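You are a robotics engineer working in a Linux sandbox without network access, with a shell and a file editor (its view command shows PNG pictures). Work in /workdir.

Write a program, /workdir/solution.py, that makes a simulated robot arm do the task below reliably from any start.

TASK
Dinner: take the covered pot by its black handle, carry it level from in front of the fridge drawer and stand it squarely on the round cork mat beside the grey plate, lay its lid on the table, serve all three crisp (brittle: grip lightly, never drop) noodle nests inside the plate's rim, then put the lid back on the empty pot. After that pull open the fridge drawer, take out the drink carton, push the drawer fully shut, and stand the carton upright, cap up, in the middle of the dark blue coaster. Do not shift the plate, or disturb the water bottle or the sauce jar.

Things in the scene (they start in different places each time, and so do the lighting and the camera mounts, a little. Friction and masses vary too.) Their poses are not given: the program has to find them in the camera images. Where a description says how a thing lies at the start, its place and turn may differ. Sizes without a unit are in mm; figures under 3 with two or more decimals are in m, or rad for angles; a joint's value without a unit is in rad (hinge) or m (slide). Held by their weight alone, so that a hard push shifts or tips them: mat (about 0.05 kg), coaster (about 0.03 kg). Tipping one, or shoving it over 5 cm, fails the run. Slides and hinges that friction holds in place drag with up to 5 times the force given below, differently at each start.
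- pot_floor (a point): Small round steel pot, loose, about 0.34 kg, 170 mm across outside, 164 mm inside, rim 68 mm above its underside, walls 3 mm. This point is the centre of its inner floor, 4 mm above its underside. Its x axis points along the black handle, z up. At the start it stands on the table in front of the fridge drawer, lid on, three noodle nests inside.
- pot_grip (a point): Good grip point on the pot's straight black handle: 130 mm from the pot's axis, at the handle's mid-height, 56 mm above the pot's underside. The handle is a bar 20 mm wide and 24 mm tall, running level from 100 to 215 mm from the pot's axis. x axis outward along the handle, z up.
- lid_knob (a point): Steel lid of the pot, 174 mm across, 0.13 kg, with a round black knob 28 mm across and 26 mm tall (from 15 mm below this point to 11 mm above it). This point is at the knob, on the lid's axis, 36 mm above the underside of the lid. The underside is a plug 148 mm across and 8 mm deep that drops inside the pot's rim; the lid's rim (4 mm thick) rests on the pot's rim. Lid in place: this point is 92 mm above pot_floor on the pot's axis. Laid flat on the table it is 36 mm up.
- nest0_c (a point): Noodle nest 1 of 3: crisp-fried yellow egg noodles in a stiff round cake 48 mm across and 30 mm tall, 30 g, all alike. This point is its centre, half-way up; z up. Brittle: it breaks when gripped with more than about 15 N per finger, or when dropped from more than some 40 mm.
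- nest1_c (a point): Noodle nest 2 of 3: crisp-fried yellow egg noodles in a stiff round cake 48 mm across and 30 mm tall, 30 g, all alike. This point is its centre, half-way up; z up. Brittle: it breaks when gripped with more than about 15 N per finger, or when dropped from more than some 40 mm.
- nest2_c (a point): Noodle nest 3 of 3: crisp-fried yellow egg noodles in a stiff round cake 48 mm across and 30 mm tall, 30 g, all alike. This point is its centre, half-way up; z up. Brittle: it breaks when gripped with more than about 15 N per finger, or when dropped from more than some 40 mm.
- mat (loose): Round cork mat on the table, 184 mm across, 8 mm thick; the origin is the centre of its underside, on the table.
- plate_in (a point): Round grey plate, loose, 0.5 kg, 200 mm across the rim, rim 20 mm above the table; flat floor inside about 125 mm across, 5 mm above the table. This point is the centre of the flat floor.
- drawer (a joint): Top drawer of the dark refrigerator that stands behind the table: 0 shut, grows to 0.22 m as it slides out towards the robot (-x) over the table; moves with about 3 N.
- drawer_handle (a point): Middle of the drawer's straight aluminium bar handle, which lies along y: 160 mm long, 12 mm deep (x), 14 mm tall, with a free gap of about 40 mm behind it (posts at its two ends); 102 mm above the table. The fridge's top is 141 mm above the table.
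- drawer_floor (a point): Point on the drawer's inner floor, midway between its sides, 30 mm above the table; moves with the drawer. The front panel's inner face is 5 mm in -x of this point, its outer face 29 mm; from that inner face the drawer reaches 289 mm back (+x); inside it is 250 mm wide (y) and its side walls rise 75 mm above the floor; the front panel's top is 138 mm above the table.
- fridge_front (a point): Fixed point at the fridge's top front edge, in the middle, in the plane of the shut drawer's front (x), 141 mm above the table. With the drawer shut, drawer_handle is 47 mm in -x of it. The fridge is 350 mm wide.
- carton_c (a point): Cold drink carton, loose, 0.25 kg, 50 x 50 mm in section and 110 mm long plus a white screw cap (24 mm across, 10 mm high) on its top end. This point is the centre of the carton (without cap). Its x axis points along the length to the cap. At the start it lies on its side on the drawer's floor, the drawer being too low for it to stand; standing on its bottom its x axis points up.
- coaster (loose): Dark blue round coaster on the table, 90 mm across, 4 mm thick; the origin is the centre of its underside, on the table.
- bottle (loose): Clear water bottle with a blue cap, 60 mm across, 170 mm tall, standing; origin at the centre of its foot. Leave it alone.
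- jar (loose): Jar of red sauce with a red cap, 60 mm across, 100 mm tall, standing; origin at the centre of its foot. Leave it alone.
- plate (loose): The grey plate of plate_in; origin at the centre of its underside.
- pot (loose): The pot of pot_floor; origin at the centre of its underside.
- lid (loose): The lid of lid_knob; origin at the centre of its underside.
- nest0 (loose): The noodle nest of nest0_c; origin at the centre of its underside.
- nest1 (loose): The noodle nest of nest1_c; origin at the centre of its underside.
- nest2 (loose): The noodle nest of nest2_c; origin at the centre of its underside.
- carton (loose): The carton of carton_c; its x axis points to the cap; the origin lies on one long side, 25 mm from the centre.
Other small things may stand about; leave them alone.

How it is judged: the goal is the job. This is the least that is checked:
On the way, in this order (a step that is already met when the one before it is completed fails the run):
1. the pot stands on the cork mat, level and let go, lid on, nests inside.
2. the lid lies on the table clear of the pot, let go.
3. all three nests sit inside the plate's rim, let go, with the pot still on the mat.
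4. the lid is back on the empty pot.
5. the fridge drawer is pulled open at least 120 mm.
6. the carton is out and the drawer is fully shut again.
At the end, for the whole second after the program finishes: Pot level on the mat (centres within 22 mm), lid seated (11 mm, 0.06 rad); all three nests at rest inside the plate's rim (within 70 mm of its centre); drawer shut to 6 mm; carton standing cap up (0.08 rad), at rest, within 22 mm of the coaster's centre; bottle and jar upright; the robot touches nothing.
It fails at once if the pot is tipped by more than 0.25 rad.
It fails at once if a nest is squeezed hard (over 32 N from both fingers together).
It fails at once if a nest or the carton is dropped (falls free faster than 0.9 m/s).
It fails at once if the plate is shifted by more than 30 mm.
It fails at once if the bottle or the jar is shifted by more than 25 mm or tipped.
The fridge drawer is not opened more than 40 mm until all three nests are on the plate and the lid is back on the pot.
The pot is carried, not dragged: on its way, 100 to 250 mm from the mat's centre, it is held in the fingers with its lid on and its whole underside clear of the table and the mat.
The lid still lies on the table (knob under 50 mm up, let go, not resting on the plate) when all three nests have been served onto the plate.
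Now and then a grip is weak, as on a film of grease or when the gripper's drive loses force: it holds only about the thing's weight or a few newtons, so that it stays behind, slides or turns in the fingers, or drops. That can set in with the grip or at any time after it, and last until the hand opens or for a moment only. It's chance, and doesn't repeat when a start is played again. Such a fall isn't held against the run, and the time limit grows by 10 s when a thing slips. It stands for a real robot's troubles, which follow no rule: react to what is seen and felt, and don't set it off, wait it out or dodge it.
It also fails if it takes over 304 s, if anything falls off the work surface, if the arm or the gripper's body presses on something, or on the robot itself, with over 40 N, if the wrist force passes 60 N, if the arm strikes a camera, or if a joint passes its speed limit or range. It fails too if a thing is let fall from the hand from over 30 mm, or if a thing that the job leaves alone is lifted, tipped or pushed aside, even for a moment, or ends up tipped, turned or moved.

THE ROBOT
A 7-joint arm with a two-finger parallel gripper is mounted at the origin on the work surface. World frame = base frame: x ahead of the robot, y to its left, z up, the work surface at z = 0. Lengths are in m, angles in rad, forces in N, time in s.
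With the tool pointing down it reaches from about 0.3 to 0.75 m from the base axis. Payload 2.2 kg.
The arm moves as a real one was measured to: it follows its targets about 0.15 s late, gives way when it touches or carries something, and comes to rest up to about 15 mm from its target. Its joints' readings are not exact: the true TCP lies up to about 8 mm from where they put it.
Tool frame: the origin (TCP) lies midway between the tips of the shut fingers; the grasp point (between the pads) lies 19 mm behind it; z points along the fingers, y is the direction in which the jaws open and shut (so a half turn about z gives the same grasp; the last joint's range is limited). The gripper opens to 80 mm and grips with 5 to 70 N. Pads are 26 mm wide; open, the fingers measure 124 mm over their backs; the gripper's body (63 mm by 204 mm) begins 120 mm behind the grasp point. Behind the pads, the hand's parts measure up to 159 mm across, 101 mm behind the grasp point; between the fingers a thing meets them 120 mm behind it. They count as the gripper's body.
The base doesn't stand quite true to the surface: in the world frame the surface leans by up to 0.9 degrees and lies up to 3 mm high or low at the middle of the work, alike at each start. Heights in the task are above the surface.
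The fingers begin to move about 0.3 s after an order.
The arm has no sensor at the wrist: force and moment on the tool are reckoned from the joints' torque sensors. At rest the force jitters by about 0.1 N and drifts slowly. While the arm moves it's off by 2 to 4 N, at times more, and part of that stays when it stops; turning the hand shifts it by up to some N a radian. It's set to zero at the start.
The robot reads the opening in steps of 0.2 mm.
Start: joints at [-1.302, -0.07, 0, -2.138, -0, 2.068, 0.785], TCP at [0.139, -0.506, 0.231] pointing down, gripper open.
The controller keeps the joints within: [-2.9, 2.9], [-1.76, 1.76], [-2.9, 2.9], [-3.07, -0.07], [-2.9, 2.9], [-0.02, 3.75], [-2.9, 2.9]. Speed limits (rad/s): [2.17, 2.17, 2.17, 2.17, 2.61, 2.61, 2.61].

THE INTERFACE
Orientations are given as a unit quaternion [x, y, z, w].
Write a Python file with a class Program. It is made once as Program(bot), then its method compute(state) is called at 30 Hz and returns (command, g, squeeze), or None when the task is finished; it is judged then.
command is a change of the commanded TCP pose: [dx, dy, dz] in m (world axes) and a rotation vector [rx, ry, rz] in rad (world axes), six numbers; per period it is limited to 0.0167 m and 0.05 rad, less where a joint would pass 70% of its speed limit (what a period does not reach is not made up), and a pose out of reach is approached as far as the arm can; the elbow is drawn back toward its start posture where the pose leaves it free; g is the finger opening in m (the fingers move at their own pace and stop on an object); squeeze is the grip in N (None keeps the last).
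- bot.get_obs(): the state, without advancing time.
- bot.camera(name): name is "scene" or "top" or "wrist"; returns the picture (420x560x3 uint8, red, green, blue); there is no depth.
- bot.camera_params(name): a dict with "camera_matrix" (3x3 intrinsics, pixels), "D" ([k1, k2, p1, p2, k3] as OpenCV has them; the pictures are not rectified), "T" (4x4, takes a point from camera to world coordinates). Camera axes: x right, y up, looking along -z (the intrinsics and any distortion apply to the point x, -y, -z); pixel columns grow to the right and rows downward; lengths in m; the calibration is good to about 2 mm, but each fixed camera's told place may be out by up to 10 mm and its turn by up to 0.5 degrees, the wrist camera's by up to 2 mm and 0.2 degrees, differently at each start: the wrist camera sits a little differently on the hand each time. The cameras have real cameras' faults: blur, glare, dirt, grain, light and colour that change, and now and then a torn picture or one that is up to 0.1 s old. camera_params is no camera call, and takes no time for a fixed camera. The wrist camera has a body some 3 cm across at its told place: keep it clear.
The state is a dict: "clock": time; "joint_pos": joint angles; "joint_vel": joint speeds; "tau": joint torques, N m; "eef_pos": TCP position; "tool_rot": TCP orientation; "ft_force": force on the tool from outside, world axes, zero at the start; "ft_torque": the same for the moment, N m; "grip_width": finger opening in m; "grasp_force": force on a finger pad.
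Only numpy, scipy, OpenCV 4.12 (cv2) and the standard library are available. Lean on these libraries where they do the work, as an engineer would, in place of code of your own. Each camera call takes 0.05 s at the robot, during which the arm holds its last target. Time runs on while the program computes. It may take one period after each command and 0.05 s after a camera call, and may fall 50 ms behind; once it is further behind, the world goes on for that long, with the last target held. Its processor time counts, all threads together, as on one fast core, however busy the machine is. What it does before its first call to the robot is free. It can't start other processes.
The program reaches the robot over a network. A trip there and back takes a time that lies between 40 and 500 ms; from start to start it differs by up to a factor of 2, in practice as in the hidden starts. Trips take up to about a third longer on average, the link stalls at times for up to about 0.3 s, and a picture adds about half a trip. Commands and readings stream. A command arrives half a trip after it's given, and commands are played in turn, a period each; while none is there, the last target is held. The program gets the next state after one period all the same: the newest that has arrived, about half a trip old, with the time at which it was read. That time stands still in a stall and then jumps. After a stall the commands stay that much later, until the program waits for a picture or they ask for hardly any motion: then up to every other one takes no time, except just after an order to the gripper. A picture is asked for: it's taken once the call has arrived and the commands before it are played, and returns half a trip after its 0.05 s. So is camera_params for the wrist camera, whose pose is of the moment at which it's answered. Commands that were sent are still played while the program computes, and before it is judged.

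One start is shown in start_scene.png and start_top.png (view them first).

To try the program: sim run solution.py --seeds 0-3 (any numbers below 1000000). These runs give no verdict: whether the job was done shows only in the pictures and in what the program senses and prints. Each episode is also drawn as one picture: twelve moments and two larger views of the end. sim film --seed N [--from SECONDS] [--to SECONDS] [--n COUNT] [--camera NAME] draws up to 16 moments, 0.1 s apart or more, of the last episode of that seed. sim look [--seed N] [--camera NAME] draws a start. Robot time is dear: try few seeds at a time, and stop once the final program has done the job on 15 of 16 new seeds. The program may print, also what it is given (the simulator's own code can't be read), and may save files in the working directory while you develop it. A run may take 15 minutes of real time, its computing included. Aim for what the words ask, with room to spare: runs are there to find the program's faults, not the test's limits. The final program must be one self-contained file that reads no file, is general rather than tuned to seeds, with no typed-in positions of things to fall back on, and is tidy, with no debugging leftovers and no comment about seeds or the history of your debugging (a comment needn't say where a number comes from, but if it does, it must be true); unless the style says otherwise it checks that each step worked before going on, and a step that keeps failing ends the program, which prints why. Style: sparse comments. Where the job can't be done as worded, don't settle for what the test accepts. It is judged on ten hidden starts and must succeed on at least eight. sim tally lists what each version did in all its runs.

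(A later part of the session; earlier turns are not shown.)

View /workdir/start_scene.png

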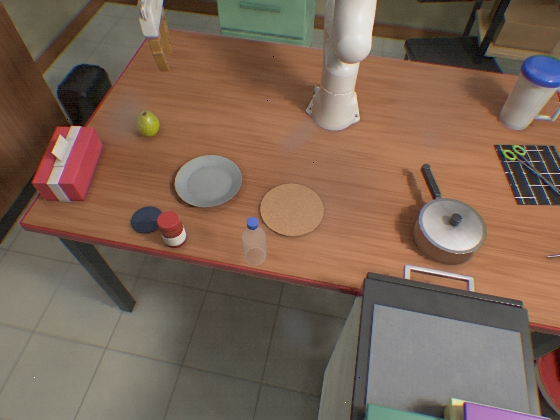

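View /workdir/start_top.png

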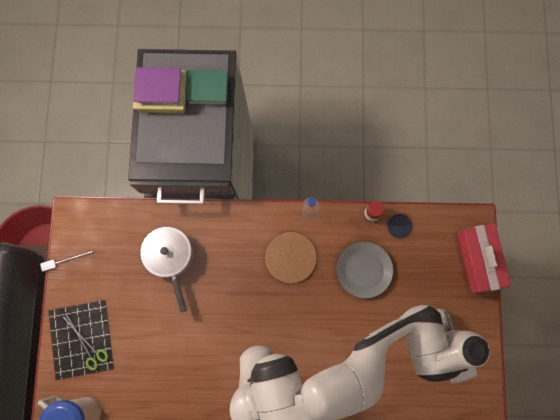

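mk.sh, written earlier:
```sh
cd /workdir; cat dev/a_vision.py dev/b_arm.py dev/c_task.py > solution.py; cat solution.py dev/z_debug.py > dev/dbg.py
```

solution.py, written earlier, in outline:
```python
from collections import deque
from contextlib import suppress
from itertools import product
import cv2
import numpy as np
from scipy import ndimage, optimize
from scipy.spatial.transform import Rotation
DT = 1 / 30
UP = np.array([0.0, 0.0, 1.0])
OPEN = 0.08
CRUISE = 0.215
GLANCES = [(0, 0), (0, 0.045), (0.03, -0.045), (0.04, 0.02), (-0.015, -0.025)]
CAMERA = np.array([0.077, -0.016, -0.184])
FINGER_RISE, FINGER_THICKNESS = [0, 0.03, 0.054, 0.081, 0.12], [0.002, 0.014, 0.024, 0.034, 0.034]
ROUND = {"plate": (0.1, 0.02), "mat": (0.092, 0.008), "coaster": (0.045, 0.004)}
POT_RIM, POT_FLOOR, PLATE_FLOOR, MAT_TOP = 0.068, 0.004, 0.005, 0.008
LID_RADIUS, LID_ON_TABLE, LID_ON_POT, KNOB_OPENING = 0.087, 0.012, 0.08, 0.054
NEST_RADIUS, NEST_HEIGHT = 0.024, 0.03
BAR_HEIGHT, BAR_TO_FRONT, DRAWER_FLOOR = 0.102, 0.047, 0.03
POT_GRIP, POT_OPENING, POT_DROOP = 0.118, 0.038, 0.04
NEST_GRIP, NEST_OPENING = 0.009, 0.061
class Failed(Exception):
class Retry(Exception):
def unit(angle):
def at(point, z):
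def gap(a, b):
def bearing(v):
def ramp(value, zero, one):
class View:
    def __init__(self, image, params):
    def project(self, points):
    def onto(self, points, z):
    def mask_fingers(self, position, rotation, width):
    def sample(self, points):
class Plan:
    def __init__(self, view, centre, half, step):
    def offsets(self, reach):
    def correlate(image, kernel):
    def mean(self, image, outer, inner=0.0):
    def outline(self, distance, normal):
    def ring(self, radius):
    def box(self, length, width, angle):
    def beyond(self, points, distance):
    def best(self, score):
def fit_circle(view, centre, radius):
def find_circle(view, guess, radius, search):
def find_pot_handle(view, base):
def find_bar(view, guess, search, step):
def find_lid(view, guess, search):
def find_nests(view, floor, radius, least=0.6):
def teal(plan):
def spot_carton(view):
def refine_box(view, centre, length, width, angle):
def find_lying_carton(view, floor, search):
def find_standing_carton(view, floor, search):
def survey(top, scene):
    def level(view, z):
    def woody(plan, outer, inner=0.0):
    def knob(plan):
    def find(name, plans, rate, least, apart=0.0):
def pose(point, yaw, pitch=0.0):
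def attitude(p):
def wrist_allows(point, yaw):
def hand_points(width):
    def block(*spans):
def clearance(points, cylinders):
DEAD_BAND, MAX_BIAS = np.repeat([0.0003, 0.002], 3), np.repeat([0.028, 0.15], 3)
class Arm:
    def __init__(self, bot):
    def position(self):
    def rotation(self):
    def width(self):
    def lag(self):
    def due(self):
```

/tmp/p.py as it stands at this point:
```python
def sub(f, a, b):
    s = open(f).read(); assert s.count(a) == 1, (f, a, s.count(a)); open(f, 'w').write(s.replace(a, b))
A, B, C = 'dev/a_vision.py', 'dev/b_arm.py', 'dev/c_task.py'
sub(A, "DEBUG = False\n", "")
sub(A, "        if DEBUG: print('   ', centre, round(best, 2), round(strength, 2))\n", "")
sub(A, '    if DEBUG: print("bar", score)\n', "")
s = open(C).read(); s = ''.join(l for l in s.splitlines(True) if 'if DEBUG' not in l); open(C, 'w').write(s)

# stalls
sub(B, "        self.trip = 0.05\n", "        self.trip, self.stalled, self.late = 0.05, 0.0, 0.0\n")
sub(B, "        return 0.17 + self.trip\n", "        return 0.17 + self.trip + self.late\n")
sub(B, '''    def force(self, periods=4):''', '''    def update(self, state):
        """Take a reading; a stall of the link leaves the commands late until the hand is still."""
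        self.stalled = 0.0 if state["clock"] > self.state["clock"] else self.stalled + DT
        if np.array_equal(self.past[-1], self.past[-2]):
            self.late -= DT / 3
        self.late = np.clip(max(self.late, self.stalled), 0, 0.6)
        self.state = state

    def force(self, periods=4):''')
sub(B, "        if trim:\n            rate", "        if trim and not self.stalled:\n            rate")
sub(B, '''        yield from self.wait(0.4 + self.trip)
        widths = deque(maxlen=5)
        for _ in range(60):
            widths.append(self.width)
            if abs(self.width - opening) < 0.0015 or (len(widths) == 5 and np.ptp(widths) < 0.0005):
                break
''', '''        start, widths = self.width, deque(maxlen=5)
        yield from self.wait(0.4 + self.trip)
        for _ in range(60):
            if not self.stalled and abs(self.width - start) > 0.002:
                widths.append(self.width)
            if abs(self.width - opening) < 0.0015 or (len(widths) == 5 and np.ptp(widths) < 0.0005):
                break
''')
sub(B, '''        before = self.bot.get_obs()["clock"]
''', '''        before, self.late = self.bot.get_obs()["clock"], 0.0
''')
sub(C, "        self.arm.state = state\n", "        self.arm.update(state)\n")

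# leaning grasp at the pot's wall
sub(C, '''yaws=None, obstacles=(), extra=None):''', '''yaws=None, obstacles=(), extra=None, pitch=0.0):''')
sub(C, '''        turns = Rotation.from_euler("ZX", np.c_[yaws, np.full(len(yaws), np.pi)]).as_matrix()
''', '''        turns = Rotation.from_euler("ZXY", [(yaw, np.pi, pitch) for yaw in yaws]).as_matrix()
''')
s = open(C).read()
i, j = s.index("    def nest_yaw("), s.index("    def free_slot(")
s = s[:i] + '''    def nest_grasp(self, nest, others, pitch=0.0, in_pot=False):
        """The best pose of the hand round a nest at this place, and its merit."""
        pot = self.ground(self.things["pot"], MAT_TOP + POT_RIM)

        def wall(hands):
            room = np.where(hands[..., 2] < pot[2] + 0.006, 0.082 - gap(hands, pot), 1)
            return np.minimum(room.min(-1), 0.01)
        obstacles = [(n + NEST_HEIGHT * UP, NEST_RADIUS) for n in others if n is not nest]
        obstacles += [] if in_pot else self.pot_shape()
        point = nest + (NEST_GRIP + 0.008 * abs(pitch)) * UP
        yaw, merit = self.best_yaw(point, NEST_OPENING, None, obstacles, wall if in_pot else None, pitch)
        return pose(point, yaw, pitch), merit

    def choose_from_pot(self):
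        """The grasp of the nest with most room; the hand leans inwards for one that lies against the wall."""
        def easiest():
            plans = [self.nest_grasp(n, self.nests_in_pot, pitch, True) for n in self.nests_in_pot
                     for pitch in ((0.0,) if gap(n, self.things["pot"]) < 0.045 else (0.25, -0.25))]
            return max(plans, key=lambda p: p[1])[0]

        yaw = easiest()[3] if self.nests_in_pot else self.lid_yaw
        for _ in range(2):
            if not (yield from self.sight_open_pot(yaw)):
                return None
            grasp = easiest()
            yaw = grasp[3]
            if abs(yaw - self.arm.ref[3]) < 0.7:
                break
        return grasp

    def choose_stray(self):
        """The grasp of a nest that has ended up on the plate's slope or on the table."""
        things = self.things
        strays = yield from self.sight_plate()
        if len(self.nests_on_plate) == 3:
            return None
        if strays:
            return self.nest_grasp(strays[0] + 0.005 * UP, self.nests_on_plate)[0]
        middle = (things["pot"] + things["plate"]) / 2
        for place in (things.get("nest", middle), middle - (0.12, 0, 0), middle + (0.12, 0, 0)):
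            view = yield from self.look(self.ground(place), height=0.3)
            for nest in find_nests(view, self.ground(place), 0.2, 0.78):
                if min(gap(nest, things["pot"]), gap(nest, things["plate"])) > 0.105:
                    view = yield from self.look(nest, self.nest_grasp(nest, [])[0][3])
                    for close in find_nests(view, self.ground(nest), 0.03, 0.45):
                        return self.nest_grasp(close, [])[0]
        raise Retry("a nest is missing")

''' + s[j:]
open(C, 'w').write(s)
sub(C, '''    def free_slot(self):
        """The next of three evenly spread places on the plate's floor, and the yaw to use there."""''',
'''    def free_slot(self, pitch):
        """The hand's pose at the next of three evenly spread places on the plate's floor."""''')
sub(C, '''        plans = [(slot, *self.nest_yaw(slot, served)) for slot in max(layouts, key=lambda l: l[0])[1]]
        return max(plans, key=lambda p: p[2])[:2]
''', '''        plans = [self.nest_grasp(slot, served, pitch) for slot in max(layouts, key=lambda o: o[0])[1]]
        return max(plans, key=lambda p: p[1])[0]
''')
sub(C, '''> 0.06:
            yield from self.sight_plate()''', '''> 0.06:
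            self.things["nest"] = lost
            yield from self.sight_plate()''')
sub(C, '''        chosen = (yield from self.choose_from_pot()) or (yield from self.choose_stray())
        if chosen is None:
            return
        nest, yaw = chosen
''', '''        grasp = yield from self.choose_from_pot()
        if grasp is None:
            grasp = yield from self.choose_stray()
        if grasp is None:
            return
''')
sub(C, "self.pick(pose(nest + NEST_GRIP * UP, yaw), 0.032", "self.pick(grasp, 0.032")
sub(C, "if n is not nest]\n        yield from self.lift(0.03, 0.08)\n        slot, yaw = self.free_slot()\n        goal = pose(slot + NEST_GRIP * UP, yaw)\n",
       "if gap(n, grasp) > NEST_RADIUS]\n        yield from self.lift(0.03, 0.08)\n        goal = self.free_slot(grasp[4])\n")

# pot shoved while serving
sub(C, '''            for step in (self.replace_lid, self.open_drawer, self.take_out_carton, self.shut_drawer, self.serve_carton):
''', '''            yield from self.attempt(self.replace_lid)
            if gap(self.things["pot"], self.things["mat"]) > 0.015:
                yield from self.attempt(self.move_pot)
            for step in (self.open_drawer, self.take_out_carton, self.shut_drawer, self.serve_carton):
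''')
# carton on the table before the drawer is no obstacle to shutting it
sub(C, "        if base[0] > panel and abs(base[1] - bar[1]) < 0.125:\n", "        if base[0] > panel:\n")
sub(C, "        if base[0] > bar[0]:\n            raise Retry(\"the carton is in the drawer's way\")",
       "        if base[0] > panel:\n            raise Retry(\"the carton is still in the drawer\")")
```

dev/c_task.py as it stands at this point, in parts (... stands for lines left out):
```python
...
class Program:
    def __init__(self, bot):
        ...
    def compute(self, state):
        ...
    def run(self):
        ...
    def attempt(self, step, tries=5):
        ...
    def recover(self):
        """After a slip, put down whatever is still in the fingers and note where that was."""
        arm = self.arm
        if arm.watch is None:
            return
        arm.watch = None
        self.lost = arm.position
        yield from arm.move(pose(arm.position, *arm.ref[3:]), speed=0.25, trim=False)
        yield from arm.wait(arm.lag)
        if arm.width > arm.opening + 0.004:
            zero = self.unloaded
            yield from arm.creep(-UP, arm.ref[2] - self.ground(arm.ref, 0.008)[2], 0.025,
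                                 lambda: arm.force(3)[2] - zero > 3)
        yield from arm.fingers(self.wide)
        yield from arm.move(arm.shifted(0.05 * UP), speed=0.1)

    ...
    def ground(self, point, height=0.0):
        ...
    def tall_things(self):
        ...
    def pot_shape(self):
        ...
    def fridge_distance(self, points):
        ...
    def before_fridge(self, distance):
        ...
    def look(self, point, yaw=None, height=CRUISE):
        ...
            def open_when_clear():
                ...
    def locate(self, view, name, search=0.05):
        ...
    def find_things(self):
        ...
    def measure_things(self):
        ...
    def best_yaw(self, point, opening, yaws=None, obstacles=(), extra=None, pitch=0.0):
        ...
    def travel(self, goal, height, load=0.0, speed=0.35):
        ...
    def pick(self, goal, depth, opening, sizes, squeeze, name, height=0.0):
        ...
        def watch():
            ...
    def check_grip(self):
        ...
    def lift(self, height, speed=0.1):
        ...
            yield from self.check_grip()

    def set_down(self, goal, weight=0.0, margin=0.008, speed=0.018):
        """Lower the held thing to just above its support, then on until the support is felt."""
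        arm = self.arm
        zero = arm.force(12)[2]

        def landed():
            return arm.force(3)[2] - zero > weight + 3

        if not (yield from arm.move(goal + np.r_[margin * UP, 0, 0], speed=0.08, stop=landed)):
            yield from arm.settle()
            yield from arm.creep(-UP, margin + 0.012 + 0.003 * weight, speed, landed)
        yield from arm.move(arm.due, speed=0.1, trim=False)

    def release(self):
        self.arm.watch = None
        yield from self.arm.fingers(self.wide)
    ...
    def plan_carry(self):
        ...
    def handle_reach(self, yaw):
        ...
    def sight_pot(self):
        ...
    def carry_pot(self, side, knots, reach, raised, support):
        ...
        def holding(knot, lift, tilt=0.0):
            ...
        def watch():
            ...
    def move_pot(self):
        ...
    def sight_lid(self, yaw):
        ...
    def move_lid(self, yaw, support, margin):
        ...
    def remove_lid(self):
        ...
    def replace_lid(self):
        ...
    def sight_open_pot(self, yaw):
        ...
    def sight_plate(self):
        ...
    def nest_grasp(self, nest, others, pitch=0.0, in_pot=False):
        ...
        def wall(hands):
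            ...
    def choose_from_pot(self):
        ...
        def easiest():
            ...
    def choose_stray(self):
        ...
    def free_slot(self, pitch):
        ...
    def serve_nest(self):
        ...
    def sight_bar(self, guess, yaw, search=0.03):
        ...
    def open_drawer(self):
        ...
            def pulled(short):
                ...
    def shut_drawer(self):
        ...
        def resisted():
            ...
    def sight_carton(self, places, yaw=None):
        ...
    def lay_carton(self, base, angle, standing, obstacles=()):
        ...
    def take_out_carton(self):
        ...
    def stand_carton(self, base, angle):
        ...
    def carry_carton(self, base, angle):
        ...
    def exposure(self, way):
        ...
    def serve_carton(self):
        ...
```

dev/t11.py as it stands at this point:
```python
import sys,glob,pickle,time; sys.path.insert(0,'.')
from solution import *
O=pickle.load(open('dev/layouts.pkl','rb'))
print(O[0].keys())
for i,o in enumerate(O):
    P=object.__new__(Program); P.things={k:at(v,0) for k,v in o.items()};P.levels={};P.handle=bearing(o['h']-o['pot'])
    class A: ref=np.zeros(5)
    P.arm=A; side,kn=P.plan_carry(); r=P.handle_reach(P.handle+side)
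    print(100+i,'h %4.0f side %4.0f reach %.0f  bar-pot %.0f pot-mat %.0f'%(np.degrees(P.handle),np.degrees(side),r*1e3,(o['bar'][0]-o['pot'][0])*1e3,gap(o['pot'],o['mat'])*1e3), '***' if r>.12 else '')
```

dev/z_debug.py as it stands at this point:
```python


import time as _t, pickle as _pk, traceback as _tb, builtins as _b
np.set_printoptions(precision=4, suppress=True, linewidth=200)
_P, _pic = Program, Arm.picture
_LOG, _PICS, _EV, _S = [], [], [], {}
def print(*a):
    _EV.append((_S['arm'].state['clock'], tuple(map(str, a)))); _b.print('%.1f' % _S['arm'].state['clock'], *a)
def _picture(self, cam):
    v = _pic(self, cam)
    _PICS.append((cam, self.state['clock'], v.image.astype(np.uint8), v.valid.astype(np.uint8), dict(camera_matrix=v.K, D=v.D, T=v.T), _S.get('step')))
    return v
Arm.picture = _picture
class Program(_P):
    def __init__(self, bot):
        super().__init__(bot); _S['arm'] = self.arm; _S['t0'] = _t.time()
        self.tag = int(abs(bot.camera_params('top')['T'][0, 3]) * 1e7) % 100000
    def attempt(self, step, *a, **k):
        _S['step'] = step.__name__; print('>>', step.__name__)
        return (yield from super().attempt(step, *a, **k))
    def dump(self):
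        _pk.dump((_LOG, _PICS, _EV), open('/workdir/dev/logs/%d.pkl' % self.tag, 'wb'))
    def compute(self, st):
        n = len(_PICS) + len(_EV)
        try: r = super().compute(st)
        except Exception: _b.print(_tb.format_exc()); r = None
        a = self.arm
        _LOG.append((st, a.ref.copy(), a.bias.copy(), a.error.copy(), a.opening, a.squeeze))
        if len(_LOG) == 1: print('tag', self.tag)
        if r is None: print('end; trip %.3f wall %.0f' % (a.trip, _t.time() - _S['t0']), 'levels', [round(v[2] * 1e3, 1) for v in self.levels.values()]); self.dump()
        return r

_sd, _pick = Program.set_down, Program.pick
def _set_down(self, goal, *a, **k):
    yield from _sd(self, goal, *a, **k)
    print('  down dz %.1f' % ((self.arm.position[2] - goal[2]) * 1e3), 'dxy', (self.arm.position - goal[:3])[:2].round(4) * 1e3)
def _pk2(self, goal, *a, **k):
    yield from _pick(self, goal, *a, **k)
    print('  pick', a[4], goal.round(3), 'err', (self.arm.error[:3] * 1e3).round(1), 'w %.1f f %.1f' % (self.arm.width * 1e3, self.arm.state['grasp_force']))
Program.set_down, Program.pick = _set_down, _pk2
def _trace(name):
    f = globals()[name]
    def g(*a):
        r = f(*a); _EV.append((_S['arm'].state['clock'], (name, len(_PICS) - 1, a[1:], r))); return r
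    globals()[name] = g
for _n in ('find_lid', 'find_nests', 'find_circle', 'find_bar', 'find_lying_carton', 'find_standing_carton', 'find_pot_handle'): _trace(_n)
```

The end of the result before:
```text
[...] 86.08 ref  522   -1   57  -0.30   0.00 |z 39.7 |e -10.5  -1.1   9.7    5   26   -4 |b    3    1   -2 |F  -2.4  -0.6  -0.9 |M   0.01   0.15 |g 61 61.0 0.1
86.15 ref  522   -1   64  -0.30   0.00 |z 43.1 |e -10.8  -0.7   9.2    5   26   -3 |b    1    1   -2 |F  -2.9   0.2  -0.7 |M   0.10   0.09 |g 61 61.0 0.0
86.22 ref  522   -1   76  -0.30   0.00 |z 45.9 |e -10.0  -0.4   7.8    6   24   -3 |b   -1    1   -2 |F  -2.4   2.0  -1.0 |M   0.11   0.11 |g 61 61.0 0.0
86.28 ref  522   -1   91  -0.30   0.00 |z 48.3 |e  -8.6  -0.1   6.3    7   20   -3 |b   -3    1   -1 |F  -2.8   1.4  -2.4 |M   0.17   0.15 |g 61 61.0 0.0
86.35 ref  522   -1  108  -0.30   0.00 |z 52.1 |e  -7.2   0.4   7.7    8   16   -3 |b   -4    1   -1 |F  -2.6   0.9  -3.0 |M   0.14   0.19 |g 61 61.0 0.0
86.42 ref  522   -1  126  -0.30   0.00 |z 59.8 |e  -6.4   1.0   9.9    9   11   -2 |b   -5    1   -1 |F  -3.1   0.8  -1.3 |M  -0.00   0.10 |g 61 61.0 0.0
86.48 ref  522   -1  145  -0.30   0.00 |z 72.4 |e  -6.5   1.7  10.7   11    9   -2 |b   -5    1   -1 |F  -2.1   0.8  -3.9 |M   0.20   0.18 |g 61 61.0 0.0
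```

```bash
cd /workdir && cat > dev/t12.py <<'EOF'
import sys,pickle; sys.path.insert(0,'.')
from solution import *
np.set_printoptions(precision=3,suppress=True,linewidth=200)
for tag,pot,nest in (('26410',(0.4504,-0.0006),(0.448,-0.045,.0126)),('12351',(0.4795,-0.0115),(0.5215,-0.0007,.0128)),('12351',(0.4865,-0.0042),(0.4793,-0.0486,.0128))):
    log,pics,ev=pickle.load(open(f'dev/logs/{tag}.pkl','rb'))
    t=survey(View(pics[0][2],pics[0][4]),View(pics[1][2],pics[1][4])); print(t['bottle'],t['jar'])
    P=object.__new__(Program); P.things=t;P.levels={}; nest=np.array(nest); p=np.r_[pot,.0766]
    for pitch in (0,.15,-.15):
      print('pitch',pitch)
      for yaw in bearing(nest-p)+np.arange(-.9,.95,.15):
        h=nest+NEST_GRIP*UP+attitude(pose(nest,yaw,pitch)).apply(hand_points(NEST_OPENING))
        print('  yaw %.2f tall %.1f wall %.1f'%(yaw,1e3*clearance(h,P.tall_things()),1e3*np.where(h[:,2]<p[2]+.006,.082-gap(h,p),1).min()))
EOF
python3 dev/t12.py
```

View /workdir/pics/film_22_202.png

```text
[ 0.57  -0.094  0.17 ] [ 0.57  -0.241  0.1  ]
pitch 0
  yaw -2.52 tall 11.5 wall -18.2
  yaw -2.37 tall 5.6 wall -16.2
  yaw -2.22 tall 4.9 wall -13.7
  yaw -2.07 tall 5.6 wall -10.7
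  yaw -1.92 tall 5.6 wall -7.2
  yaw -1.77 tall 5.6 wall -3.2
  yaw -1.62 tall 4.7 wall 1.3
  yaw -1.47 tall 6.0 wall -3.2
  yaw -1.32 tall 16.4 wall -7.2
  yaw -1.17 tall 31.3 wall -10.7
  yaw -1.02 tall 26.7 wall -13.7
  yaw -0.87 tall 20.5 wall -16.2
  yaw -0.72 tall 19.8 wall -18.2
pitch 0.15
  yaw -2.52 tall -0.7 wall -11.4
  yaw -2.37 tall -2.0 wall -8.7
  yaw -2.22 tall -0.0 wall -6.0
  yaw -2.07 tall 3.4 wall -2.7
  yaw -1.92 tall 6.2 wall 1.0
  yaw -1.77 tall 8.8 wall 5.2
  yaw -1.62 tall 12.4 wall 9.8
  yaw -1.47 tall 23.5 wall 5.2
  yaw -1.32 tall 37.6 wall 1.0
  yaw -1.17 tall 48.8 wall -2.7
  yaw -1.02 tall 44.7 wall -6.0
  yaw -0.87 tall 43.8 wall -8.7
  yaw -0.72 tall 46.2 wall -11.4
pitch -0.15
  yaw -2.52 tall 32.1 wall -22.1
  yaw -2.37 tall 18.8 wall -20.6
  yaw -2.22 tall 10.0 wall -18.6
  yaw -2.07 tall 8.8 wall -16.0
  yaw -1.92 tall 5.6 wall -12.9
  yaw -1.77 tall 2.4 wall -9.3
  yaw -1.62 tall -0.7 wall -5.2
  yaw -1.47 tall -3.2 wall -9.3
  yaw -1.32 tall -0.7 wall -12.9
  yaw -1.17 tall 10.7 wall -16.0
  yaw -1.02 tall 20.1 wall -18.6
  yaw -0.87 tall 2.9 wall -20.6
  yaw -0.72 tall 1.5 wall -22.1
[ 0.579 -0.124  0.17 ] [ 0.579 -0.355  0.1  ]
pitch 0
  yaw -0.65 tall 43.1 wall -17.1
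  yaw -0.50 tall 48.2 wall -15.2
  yaw -0.35 tall 34.9 wall -12.7
  yaw -0.20 tall 20.1 wall -9.8
  yaw -0.05 tall 8.6 wall -6.3
  yaw 0.10 tall 5.8 wall -2.4
  yaw 0.25 tall 6.3 wall 2.0
  yaw 0.40 tall 7.3 wall -2.4
  yaw 0.55 tall 6.8 wall -6.3
  yaw 0.70 tall 5.8 wall -9.8
  yaw 0.85 tall 6.2 wall -12.7
  yaw 1.00 tall 14.1 wall -15.2
  yaw 1.15 tall 27.8 wall -17.1
pitch 0.15
  yaw -0.65 tall 62.1 wall -10.5
  yaw -0.50 tall 68.6 wall -7.7
  yaw -0.35 tall 56.2 wall -5.0
  yaw -0.20 tall 41.2 wall -1.8
  yaw -0.05 tall 27.2 wall 1.9
  yaw 0.10 tall 15.8 wall 6.0
  yaw 0.25 tall 10.2 wall 10.5
  yaw 0.40 tall 9.2 wall 6.0
  yaw 0.55 tall 6.8 wall 1.9
  yaw 0.70 tall 2.6 wall -1.8
  yaw 0.85 tall -0.5 wall -5.0
  yaw 1.00 tall -0.5 wall -7.7
  yaw 1.15 tall 6.8 wall -10.5
pitch -0.15
  yaw -0.65 tall 30.1 wall -21.0
  yaw -0.50 tall 27.6 wall -19.5
  yaw -0.35 tall 14.1 wall -17.6
  yaw -0.20 tall -0.5 wall -15.0
  yaw -0.05 tall -0.5 wall -12.0
  yaw 0.10 tall -0.5 wall -8.4
  yaw 0.25 tall 3.5 wall -4.4
  yaw 0.40 tall 7.3 wall -8.4
  yaw 0.55 tall 9.7 wall -12.0
  yaw 0.70 tall 12.3 wall -15.0
  yaw 0.85 tall 21.4 wall -17.6
  yaw 1.00 tall 34.5 wall -19.5
  yaw 1.15 tall 49.2 wall -21.0
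[ 0.579 -0.124  0.17 ] [ 0.579 -0.355  0.1  ]
pitch 0
  yaw -2.63 tall 2.1 wall -18.7
  yaw -2.48 tall -1.3 wall -16.7
  yaw -2.33 tall 2.5 wall -14.2
  yaw -2.18 tall 3.7 wall -11.2
  yaw -2.03 tall 2.6 wall -7.6
  yaw -1.88 tall -1.5 wall -3.6
  yaw -1.73 tall 5.8 wall 0.9
  yaw -1.58 tall 13.6 wall -3.6
  yaw -1.43 tall 28.7 wall -7.6
  yaw -1.28 tall 23.0 wall -11.2
  yaw -1.13 tall 18.2 wall -14.2
  yaw -0.98 tall 18.1 wall -16.7
  yaw -0.83 tall 19.9 wall -18.7
pitch 0.15
  yaw -2.63 tall -7.3 wall -11.9
  yaw -2.48 tall -1.3 wall -9.2
  yaw -2.33 tall 2.5 wall -6.4
  yaw -2.18 tall 3.8 wall -3.2
  yaw -2.03 tall 4.2 wall 0.6
  yaw -1.88 tall 10.0 wall 4.8
  yaw -1.73 tall 20.4 wall 9.4
  yaw -1.58 tall 34.7 wall 4.8
  yaw -1.43 tall 44.0 wall 0.6
  yaw -1.28 tall 40.2 wall -3.2
  yaw -1.13 tall 39.5 wall -6.4
  yaw -0.98 tall 42.0 wall -9.2
  yaw -0.83 tall 45.9 wall -11.9
pitch -0.15
  yaw -2.63 tall 14.4 wall -22.6
  yaw -2.48 tall 8.6 wall -21.1
  yaw -2.33 tall 2.4 wall -19.1
  yaw -2.18 tall 3.6 wall -16.5
  yaw -2.03 tall 2.4 wall -13.4
  yaw -1.88 tall -1.2 wall -9.8
  yaw -1.73 tall -9.6 wall -5.6
  yaw -1.58 tall -0.5 wall -9.8
  yaw -1.43 tall 8.6 wall -13.4
  yaw -1.28 tall 15.0 wall -16.5
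  yaw -1.13 tall 1.7 wall -19.1
  yaw -0.98 tall 1.7 wall -21.1
  yaw -0.83 tall 1.7 wall -22.6
```

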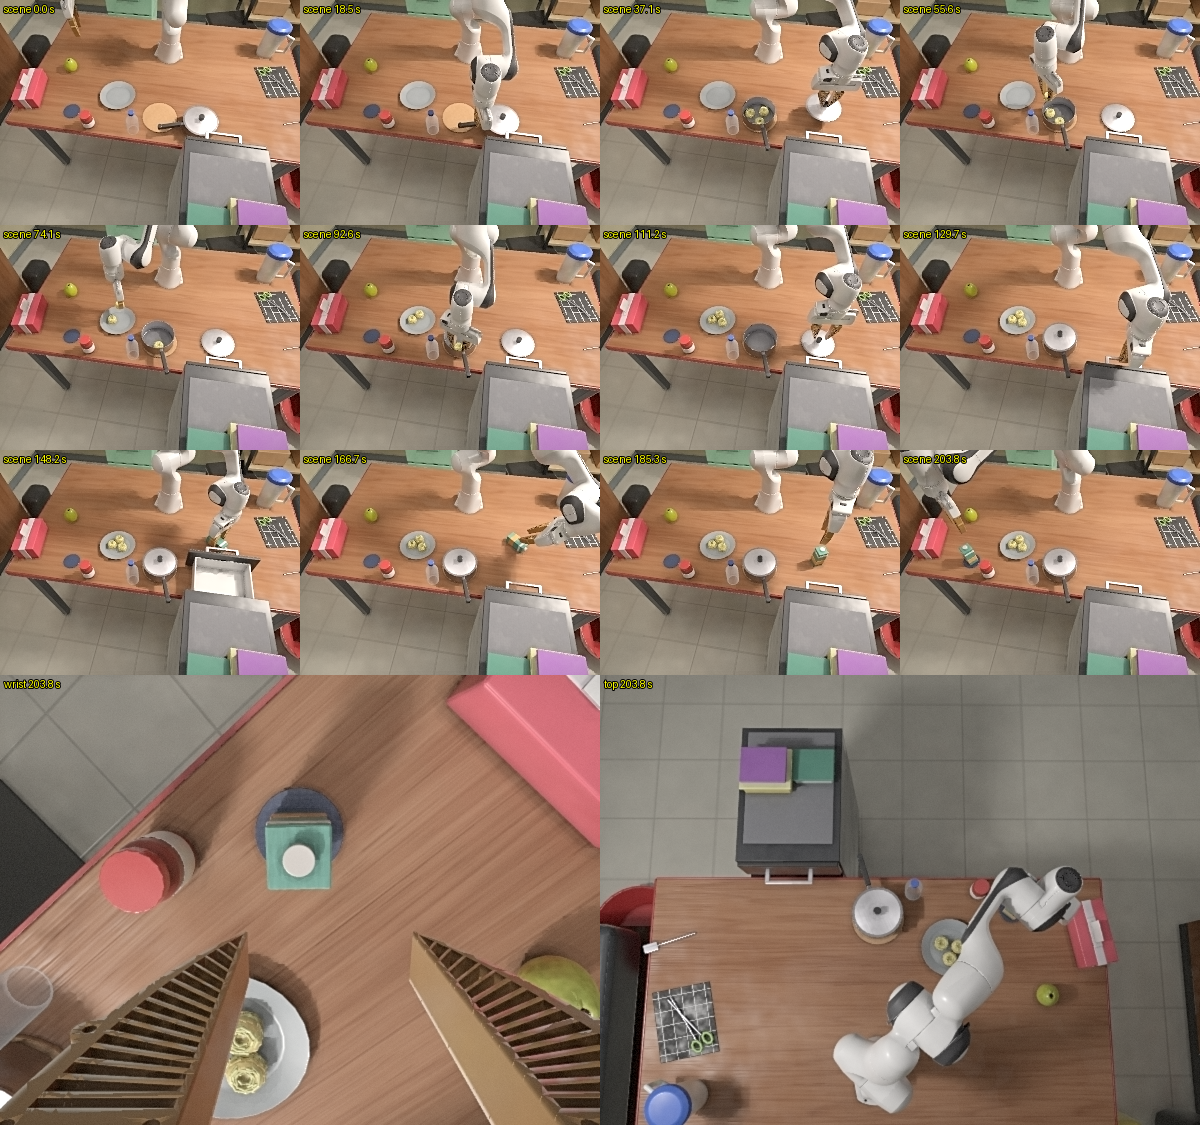

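```bash
cd /workdir && cat > /tmp/p.py <<'EOF'
def sub(f, a, b):
    s = open(f).read(); assert s.count(a) == 1, (f, a, s.count(a)); open(f, 'w').write(s.replace(a, b))
A, B, C = 'dev/a_vision.py', 'dev/b_arm.py', 'dev/c_task.py'
sub(C, '''            room = np.where(hands[..., 2] < pot[2] + 0.006, 0.082 - gap(hands, pot), 1)
            return np.minimum(room.min(-1), 0.01)
''', '''            room = np.where(hands[..., 2] < pot[2] + 0.006, 0.082 - gap(hands, pot), 1).min(-1)
            return np.minimum(room, 0.008) + 5 * np.minimum(room - 0.003, 0) - 0.008 * abs(pitch)
''')
sub(C, '''"""The grasp of the nest with most room; the hand leans inwards for one that lies against the wall."""''',
 '''"""The grasp of the nest with most room; the hand may lean away from the pot's wall."""''')
sub(C, '''            plans = [self.nest_grasp(n, self.nests_in_pot, pitch, True) for n in self.nests_in_pot
                     for pitch in ((0.0,) if gap(n, self.things["pot"]) < 0.048 else (0.25, -0.25))]
''', '''            plans = [self.nest_grasp(n, self.nests_in_pot, pitch, True)
                     for n in self.nests_in_pot for pitch in (-0.27, -0.14, 0.0, 0.14, 0.27)]
''')
sub(C, '''        def landed():
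            return arm.force(3)[2] - zero > weight + 3

        if not (yield from arm.move(goal + np.r_[margin * UP, 0, 0], speed=0.08, stop=landed)):
            yield from arm.settle()
''', '''        def landed(push=3.0):
            return arm.force(3)[2] - zero > weight + push

        # The force reading is off by some newtons in quick motion, and is zeroed again before the slow part.
        if not (yield from arm.move(goal + np.r_[margin * UP, 0, 0], speed=0.08, stop=lambda: landed(9.0))):
            yield from arm.settle()
            zero += np.clip(arm.force(6)[2] - zero, 0, 1.5)
''')
EOF
python3 /tmp/p.py && sh dev/mk.sh
cat > dev/t13.py <<'EOF'
import sys,pickle,glob,time; sys.path.insert(0,'.')
from solution import *
np.set_printoptions(precision=3,suppress=True,linewidth=200)
O=pickle.load(open('dev/layouts.pkl','rb')); rng=np.random.default_rng(0); R=[]
for i,o in enumerate(O):
    P=object.__new__(Program); P.things={k:at(v,0) for k,v in o.items()};P.levels={};P.handle=0.
    class A: ref=np.zeros(5)
    P.arm=A; P.things['pot']=p=at(o['mat'],.076)+np.r_[rng.normal(0,.003,2),0]
    a=rng.uniform(0,7); N=list(at(p,.012)+rng.uniform(.036,.047,(3,1))*unit(a+np.arange(3)*2.094))
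    while N:
        t0=time.process_time()
        g,m=max((P.nest_grasp(n,N,pt,True) for n in N for pt in (-.27,-.14,0,.14,.27)),key=lambda q:q[1]); dt=time.process_time()-t0
        h=g[:3]+attitude(g).apply(hand_points(NEST_OPENING))
        N=[n for n in N if gap(n,g)>.02]
        R.append((100+i,g[3],g[4],1e3*clearance(h,P.tall_things()),1e3*np.where(h[:,2]<p[2]+.006,.082-gap(h,p),1).min(),1e3*min(clearance(h,[(n+.03*UP,.024) for n in N]),.1),dt, 1e3*gap(o['bottle'],o['mat'])))
R=np.array(R); print(np.percentile(R,[0,2,10,50,100],axis=0)); print(R[np.argsort(R[:,3])[:10]]); print(np.unique(R[:,2],return_counts=True))
# plate side
Q=[]
for i,o in enumerate(O):
  for pt in (0,.14,.27,-.14,-.27):
    P=object.__new__(Program); P.things={k:at(v,0) for k,v in o.items()};P.levels={};P.arm=A;P.handle=bearing(o['h']-o['pot'])
    P.handle=P.plan_carry()[1][-1][2] if pt==0 else H; H=P.handle
    P.things['pot']=at(o['mat'],0); P.nests_on_plate=[]
    for k in range(3):
        g=P.free_slot(pt); h=g[:3]+attitude(g).apply(hand_points(NEST_OPENING))
        Q.append((100+i,pt,g[3],1e3*clearance(h,P.tall_things()),1e3*clearance(h,P.pot_shape()),1e3*min(clearance(h,[(n+.03*UP,.024) for n in P.nests_on_plate]),.1))); P.nests_on_plate.append(at(g,.005))
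Q=np.array(Q); print(np.percentile(Q,[0,2,10,50,100],axis=0))
EOF
python3 dev/t13.py
```

```text
[[100.     -1.7    -0.27  -24.827   6.068  11.167   0.057  60.671]
 [101.     -1.5    -0.27   25.079   7.198  12.123   0.068 148.977]
 [106.9    -1.2    -0.14   30.659   7.821  13.539   0.104 154.737]
 [134.5    -0.1     0.14   53.525   8.975  22.94    0.255 175.299]
 [169.      1.5     0.27  151.028  14.34  100.      0.63  228.473]]
[[115.      1.2    -0.14  -24.827   6.33  100.      0.06   60.671]
 [115.     -0.9    -0.14  -24.757   6.328  28.044   0.171  60.671]
 [115.      0.1     0.14  -22.044   8.596  28.556   0.291  60.671]
 [122.      1.2    -0.27   24.062   6.068 100.      0.116 149.459]
 [126.      0.7    -0.14   25.05    8.56   16.255   0.271 159.79 ]
 [160.      0.7    -0.14   25.214  13.663  13.218   0.244 153.264]
 [158.      1.3    -0.14   25.356   7.797 100.      0.114 157.436]
 [163.      0.3    -0.14   25.389  13.601  20.442   0.478 156.   ]
 [150.     -1.7     0.27   25.707   9.584 100.      0.138 155.596]
 [131.     -0.1     0.14   26.43    9.262  12.595   0.41  166.709]]
(array([-0.27, -0.14,  0.  ,  0.14,  0.27]), array([ 6, 96,  1, 91, 16]))
[[100.     -0.27   -2.2    19.002  13.263  -2.703]
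 [101.     -0.27   -1.6    25.265  30.539   5.47 ]
 [106.9    -0.27   -1.2    31.1    52.583  10.336]
 [134.5     0.     -0.4    74.087  96.741  14.142]
 [169.      0.27    2.9   234.261 291.717 100.   ]]
```

```bash
cd /workdir && cat > /tmp/p.py <<'EOF'
def sub(f, a, b):
    s = open(f).read(); assert s.count(a) == 1, (f, a, s.count(a)); open(f, 'w').write(s.replace(a, b))
A, B, C = 'dev/a_vision.py', 'dev/b_arm.py', 'dev/c_task.py'
sub(C, "            zero = self.unloaded\n", "            zero = max(self.unloaded, arm.force(6)[2])\n")
sub(C, "lambda: arm.force(3)[2] - zero > 3)", "lambda: arm.force(3)[2] - zero > 4.5)")
Z='dev/z_debug.py'
sub(Z, "    v = _pic(self, cam)\n", "    t0 = _t.time(); v = _pic(self, cam); _S['tp'] = _S.get('tp', 0) + _t.time() - t0\n")
sub(Z, "'levels', [round(v[2] * 1e3, 1) for v in self.levels.values()])", "'pics', len(_PICS), 'picwall %.0f' % _S['tp'], 'cpu %.0f' % _t.process_time())")
EOF
python3 /tmp/p.py && sh dev/mk.sh && time sim run dev/dbg.py --seeds 201,202,203,204
```

```text
seed 201: ran (201.92 s, 3.25 s of it while the program computed)
  peaks (forces smoothed over 0.04 s; joint_speed as a share of its limit): {'wrist_N': 28.2, 'joint_speed': 0.54}
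  printed:
    0.0 >> find_things
    0.0 >> measure_things
    0.0 tag 26410
    9.3 >> move_pot
    16.1   pick pot's handle [ 0.356  0.326  0.04  -0.044  0.   ] err [-1.9 -0.5 -0.4] w 17.6 f 69.8
    23.9   down dz 1.0 dxy [0.7 2.2]
    28.1 >> remove_lid
    31.6   pick lid's knob [ 0.45  -0.     0.093 -0.5    0.   ] err [-0.  -0.3 -1.4] w 25.0 f 40.0
    36.8   down dz 1.7 dxy [ 2.3 -0.7]
    40.8 >> serve_nest
    47.2   pick nest [ 0.42   0.023  0.023 -0.5   -0.14 ] err [-0.3 -0.  -0.2] w 46.2 f 8.0
    53.4   down dz -0.2 dxy [1.  1.5]
    56.8 >> serve_nest
    63.1   pick nest [0.489 0.019 0.023 0.4   0.14 ] err [-0.9  0.  -0.5] w 46.2 f 8.0
    68.7   down dz 0.2 dxy [0.6 0.2]
    72.3 >> serve_nest
    79.9   pick nest [ 0.448 -0.044  0.023 -1.6    0.14 ] err [ 0.4 -0.3 -1.6] w 46.1 f 8.0
    86.0   down dz 1.9 dxy [ 1.2 -1.2]
    89.5 >> replace_lid
    98.2   pick lid's knob [ 0.445  0.31   0.027 -0.5    0.   ] err [-2.3  0.9  0.2] w 25.0 f 40.0
    103.8   down dz -0.8 dxy [ 2.5 -0.8]
    107.0 >> open_drawer
    114.8   pick drawer's handle [0.599 0.306 0.091 1.571 0.   ] err [-1.3  0.5 -0. ] w 9.8 f 40.0
    119.7 >> take_out_carton
    127.3   pick carton [ 0.546  0.32   0.047 -0.349  0.   ] err [-0.8 -0.8  0.1] w 48.5 f 34.9
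    132.9   down dz -1.6 dxy [1.8 1.7]
    136.5 >> shut_drawer
    146.3 >> serve_carton
    155.7   pick carton [ 0.289  0.296  0.023  0.82  -0.8  ] err [0.8 0.1 0. ] w 48.2 f 44.9
    156.5 serve_carton: the carton slipped out
    167.0   pick carton [ 0.266  0.323  0.023  0.724 -0.8  ] err [ 0.8  0.  -0.3] w 48.0 f 45.0
    176.7   down dz 5.6 dxy [-3.1 -0.2]
    188.2   pick carton [0.413 0.309 0.081 0.393 0.   ] err [-1.2 -0.6 -1.2] w 48.0 f 40.0
    196.3   down dz 1.5 dxy [-1.4  1.3]
    199.9 Dinner is served.
    200.5 end; trip 0.040 wall 565 pics 26 picwall 80 cpu 25
seed 202: ran (203.57 s, 3.26 s of it while the program computed)
  peaks (forces smoothed over 0.04 s; joint_speed as a share of its limit): {'wrist_N': 29.38, 'joint_speed': 0.63}
  printed:
    0.0 >> find_things
    0.0 >> measure_things
    0.0 tag 12351
    9.8 >> move_pot
    17.1   pick pot's handle [ 0.547  0.098  0.039 -1.274 -0.   ] err [-1.5  1.   0.1] w 17.6 f 70.0
    26.0   down dz 4.2 dxy [-0.8 -1. ]
    29.9 >> remove_lid
    34.1   pick lid's knob [ 0.485 -0.005  0.093  0.1    0.   ] err [-1.  -0.4 -0.8] w 23.4 f 40.0
    39.4   down dz 1.0 dxy [ 1.9 -1.2]
    43.2 >> serve_nest
    53.0   pick nest [ 0.459  0.02   0.023 -0.6   -0.14 ] err [-0.9  0.1  0.2] w 46.2 f 8.0
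    59.4   down dz -1.0 dxy [0.6 0.6]
    62.9 >> serve_nest
    69.4   pick nest [0.526 0.003 0.024 0.1   0.27 ] err [-0.6 -0.6 -0.1] w 46.2 f 8.0
    75.0   down dz 2.8 dxy [ 1.6 -0.5]
    78.8 >> serve_nest
    87.8   pick nest [ 0.479 -0.048  0.024 -1.6    0.27 ] err [-0.4  0.3  0.5] w 46.2 f 8.0
    98.1   down dz -1.0 dxy [ 0.5 -0.2]
    103.2 >> replace_lid
    112.8   pick lid's knob [0.44  0.31  0.027 0.1   0.   ] err [-2.4  1.   0.8] w 23.4 f 40.0
    118.5   down dz -1.4 dxy [ 1.7 -0.2]
    121.8 >> open_drawer
    129.0   pick drawer's handle [0.59  0.303 0.091 1.571 0.   ] err [-1.  0. -0.] w 8.5 f 40.0
    133.7 >> take_out_carton
    141.6   pick carton [0.538 0.294 0.047 0.026 0.   ] err [-1.2 -0.3  0.2] w 48.3 f 35.0
    147.2   down dz -1.2 dxy [1.7 1.7]
    150.8 >> shut_drawer
    161.0 >> serve_carton
    169.7   pick carton [ 0.279  0.293  0.023  0.82  -0.8  ] err [ 0.1 -0.2 -0.8] w 48.0 f 45.0
    179.1   down dz 2.7 dxy [-1.5 -0.5]
    189.4   pick carton [0.404 0.303 0.081 0.393 0.   ] err [-0.6 -0.3 -0.1] w 48.2 f 40.0
    197.7   down dz 0.4 dxy [-2.9  3.5]
    201.3 Dinner is served.
    201.9 end; trip 0.050 wall 542 pics 26 picwall 93 cpu 25
seed 203: ran (200.76 s, 2.97 s of it while the program computed)
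  peaks (forces smoothed over 0.04 s; joint_speed as a share of its limit): {'wrist_N': 30.91, 'joint_speed': 0.57}
  printed:
    0.0 >> find_things
    0.0 >> measure_things
    0.0 tag 14341
    9.7 >> move_pot
    16.9   pick pot's handle [ 0.437  0.363  0.036  1.152 -0.   ] err [-1.9 -0.1  0.6] w 17.6 f 69.7
    27.6   down dz -3.5 dxy [1.1 0.2]
    33.8 >> remove_lid
    38.5   pick lid's knob [ 0.527 -0.04   0.091  0.     0.   ] err [-0.9 -0.1  0.1] w 25.0 f 40.0
    44.0   down dz 1.3 dxy [ 1.7 -1.2]
    48.1 >> serve_nest
    55.6   pick nest [ 0.487 -0.02   0.021 -0.4   -0.14 ] err [-1.  -1.   0.4] w 46.2 f 8.0
    61.8   down dz -1.7 dxy [0.9 1.5]
    65.5 >> serve_nest
    72.3   pick nest [ 0.562 -0.011  0.021  0.7    0.14 ] err [-1.2  0.2  0.2] w 46.4 f 8.0
    78.8   down dz -2.3 dxy [ 1.4 -1. ]
    82.4 >> serve_nest
    91.3   pick nest [ 0.529 -0.08   0.021 -1.5    0.14 ] err [-0.5 -0.2  0.5] w 46.4 f 8.0
    97.5   down dz -1.6 dxy [ 0.8 -0.7]
    101.0 >> replace_lid
    111.0   pick lid's knob [0.44  0.303 0.024 0.    0.   ] err [-2.3  0.8  0.3] w 25.0 f 40.0
    116.8   down dz -2.2 dxy [0.5 1.2]
    120.1 >> open_drawer
    126.9   pick drawer's handle [0.597 0.299 0.088 1.571 0.   ] err [-0.4  0.2 -1.8] w 9.8 f 40.0
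    131.6 >> take_out_carton
    139.4   pick carton [0.538 0.291 0.044 0.079 0.   ] err [-1.3 -0.6  0.1] w 48.3 f 35.0
    144.8   down dz -1.2 dxy [1.3 1.4]
    148.5 >> shut_drawer
    158.6 >> serve_carton
    167.4   pick carton [ 0.285  0.289  0.02   0.794 -0.8  ] err [ 0.3 -0.2 -0.8] w 48.2 f 44.9
    176.6   down dz 7.1 dxy [-1.2 -0.4]
    186.5   pick carton [0.412 0.297 0.078 0.393 0.   ] err [-0.8 -0.5 -1.3] w 48.2 f 40.0
    195.0   down dz -1.1 dxy [-0.9  1.2]
    198.5 Dinner is served.
    199.2 end; trip 0.047 wall 543 pics 25 picwall 94 cpu 25
seed 204: ran (203.42 s, 2.64 s of it while the program computed)
  peaks (forces smoothed over 0.04 s; joint_speed as a share of its limit): {'wrist_N': 28.75, 'joint_speed': 0.67}
  printed:
    0.0 >> find_things
    0.0 >> measure_things
    0.0 tag 82358
    9.2 >> move_pot
    16.5   pick pot's handle [ 0.46   0.234  0.039 -0.908 -0.   ] err [-1.9  0.9  0. ] w 17.6 f 70.0
    31.4   down dz 0.7 dxy [1.9 1.9]
    37.2 >> remove_lid
    41.8   pick lid's knob [ 0.448 -0.051  0.092 -0.1    0.   ] err [-0.4 -0.  -0.2] w 25.0 f 40.0
    47.4   down dz 0.8 dxy [ 1.9 -0.5]
    51.4 >> serve_nest
    58.3   pick nest [ 0.49  -0.043  0.022  0.1    0.14 ] err [-0.6 -0.5 -0.3] w 46.2 f 8.0
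    64.3   down dz -0.5 dxy [ 1.6 -1.3]
    67.9 >> serve_nest
    74.4   pick nest [ 0.425 -0.02   0.022 -0.7   -0.14 ] err [-0.9  0.8  0.2] w 46.2 f 8.0
    81.0   down dz -1.2 dxy [1.9 0.8]
    84.7 >> serve_nest
    91.5   pick nest [ 0.437 -0.09   0.023 -1.6    0.27 ] err [-0.1 -0.  -1.2] w 46.1 f 8.0
    98.2   down dz 1.4 dxy [ 1.1 -4.3]
    102.2 >> replace_lid
    112.7   pick lid's knob [ 0.445  0.323  0.027 -0.1    0.   ] err [-0.6 -0.6  0.5] w 25.0 f 40.0
    118.5   down dz -1.3 dxy [ 1. -0.]
    121.7 >> open_drawer
    128.8   pick drawer's handle [0.593 0.318 0.091 1.571 0.   ] err [-0.7 -0.1 -0.5] w 9.8 f 40.0
    133.5 >> take_out_carton
    141.2   pick carton [ 0.533  0.293  0.047 -0.428  0.   ] err [ 0.9 -0.7 -0.2] w 48.5 f 35.0
    146.8   down dz 3.1 dxy [1.4 1. ]
    150.4 >> shut_drawer
    160.3 >> serve_carton
    169.8   pick carton [ 0.283  0.309  0.023  0.846 -0.8  ] err [0.7 0.3 0. ] w 48.0 f 45.0
    179.0   down dz 3.5 dxy [-1.8 -0.9]
    189.0   pick carton [0.407 0.317 0.081 0.419 0.   ] err [-0.7 -0.3 -0.5] w 48.2 f 40.0
    197.9   down dz 0.4 dxy [-1.   1.6]
    201.4 Dinner is served.
    202.0 end; trip 0.037 wall 547 pics 25 picwall 91 cpu 24
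seed 201 drawn, picture: /workdir/pics/film_26_201.png
seed 202 drawn, picture: /workdir/pics/film_26_202.png
seed 203 drawn, picture: /workdir/pics/film_26_203.png
seed 204 drawn, picture: /workdir/pics/film_26_204.png
4 run

real	9m42.620s
user	0m0.075s
sys	0m0.006s
```

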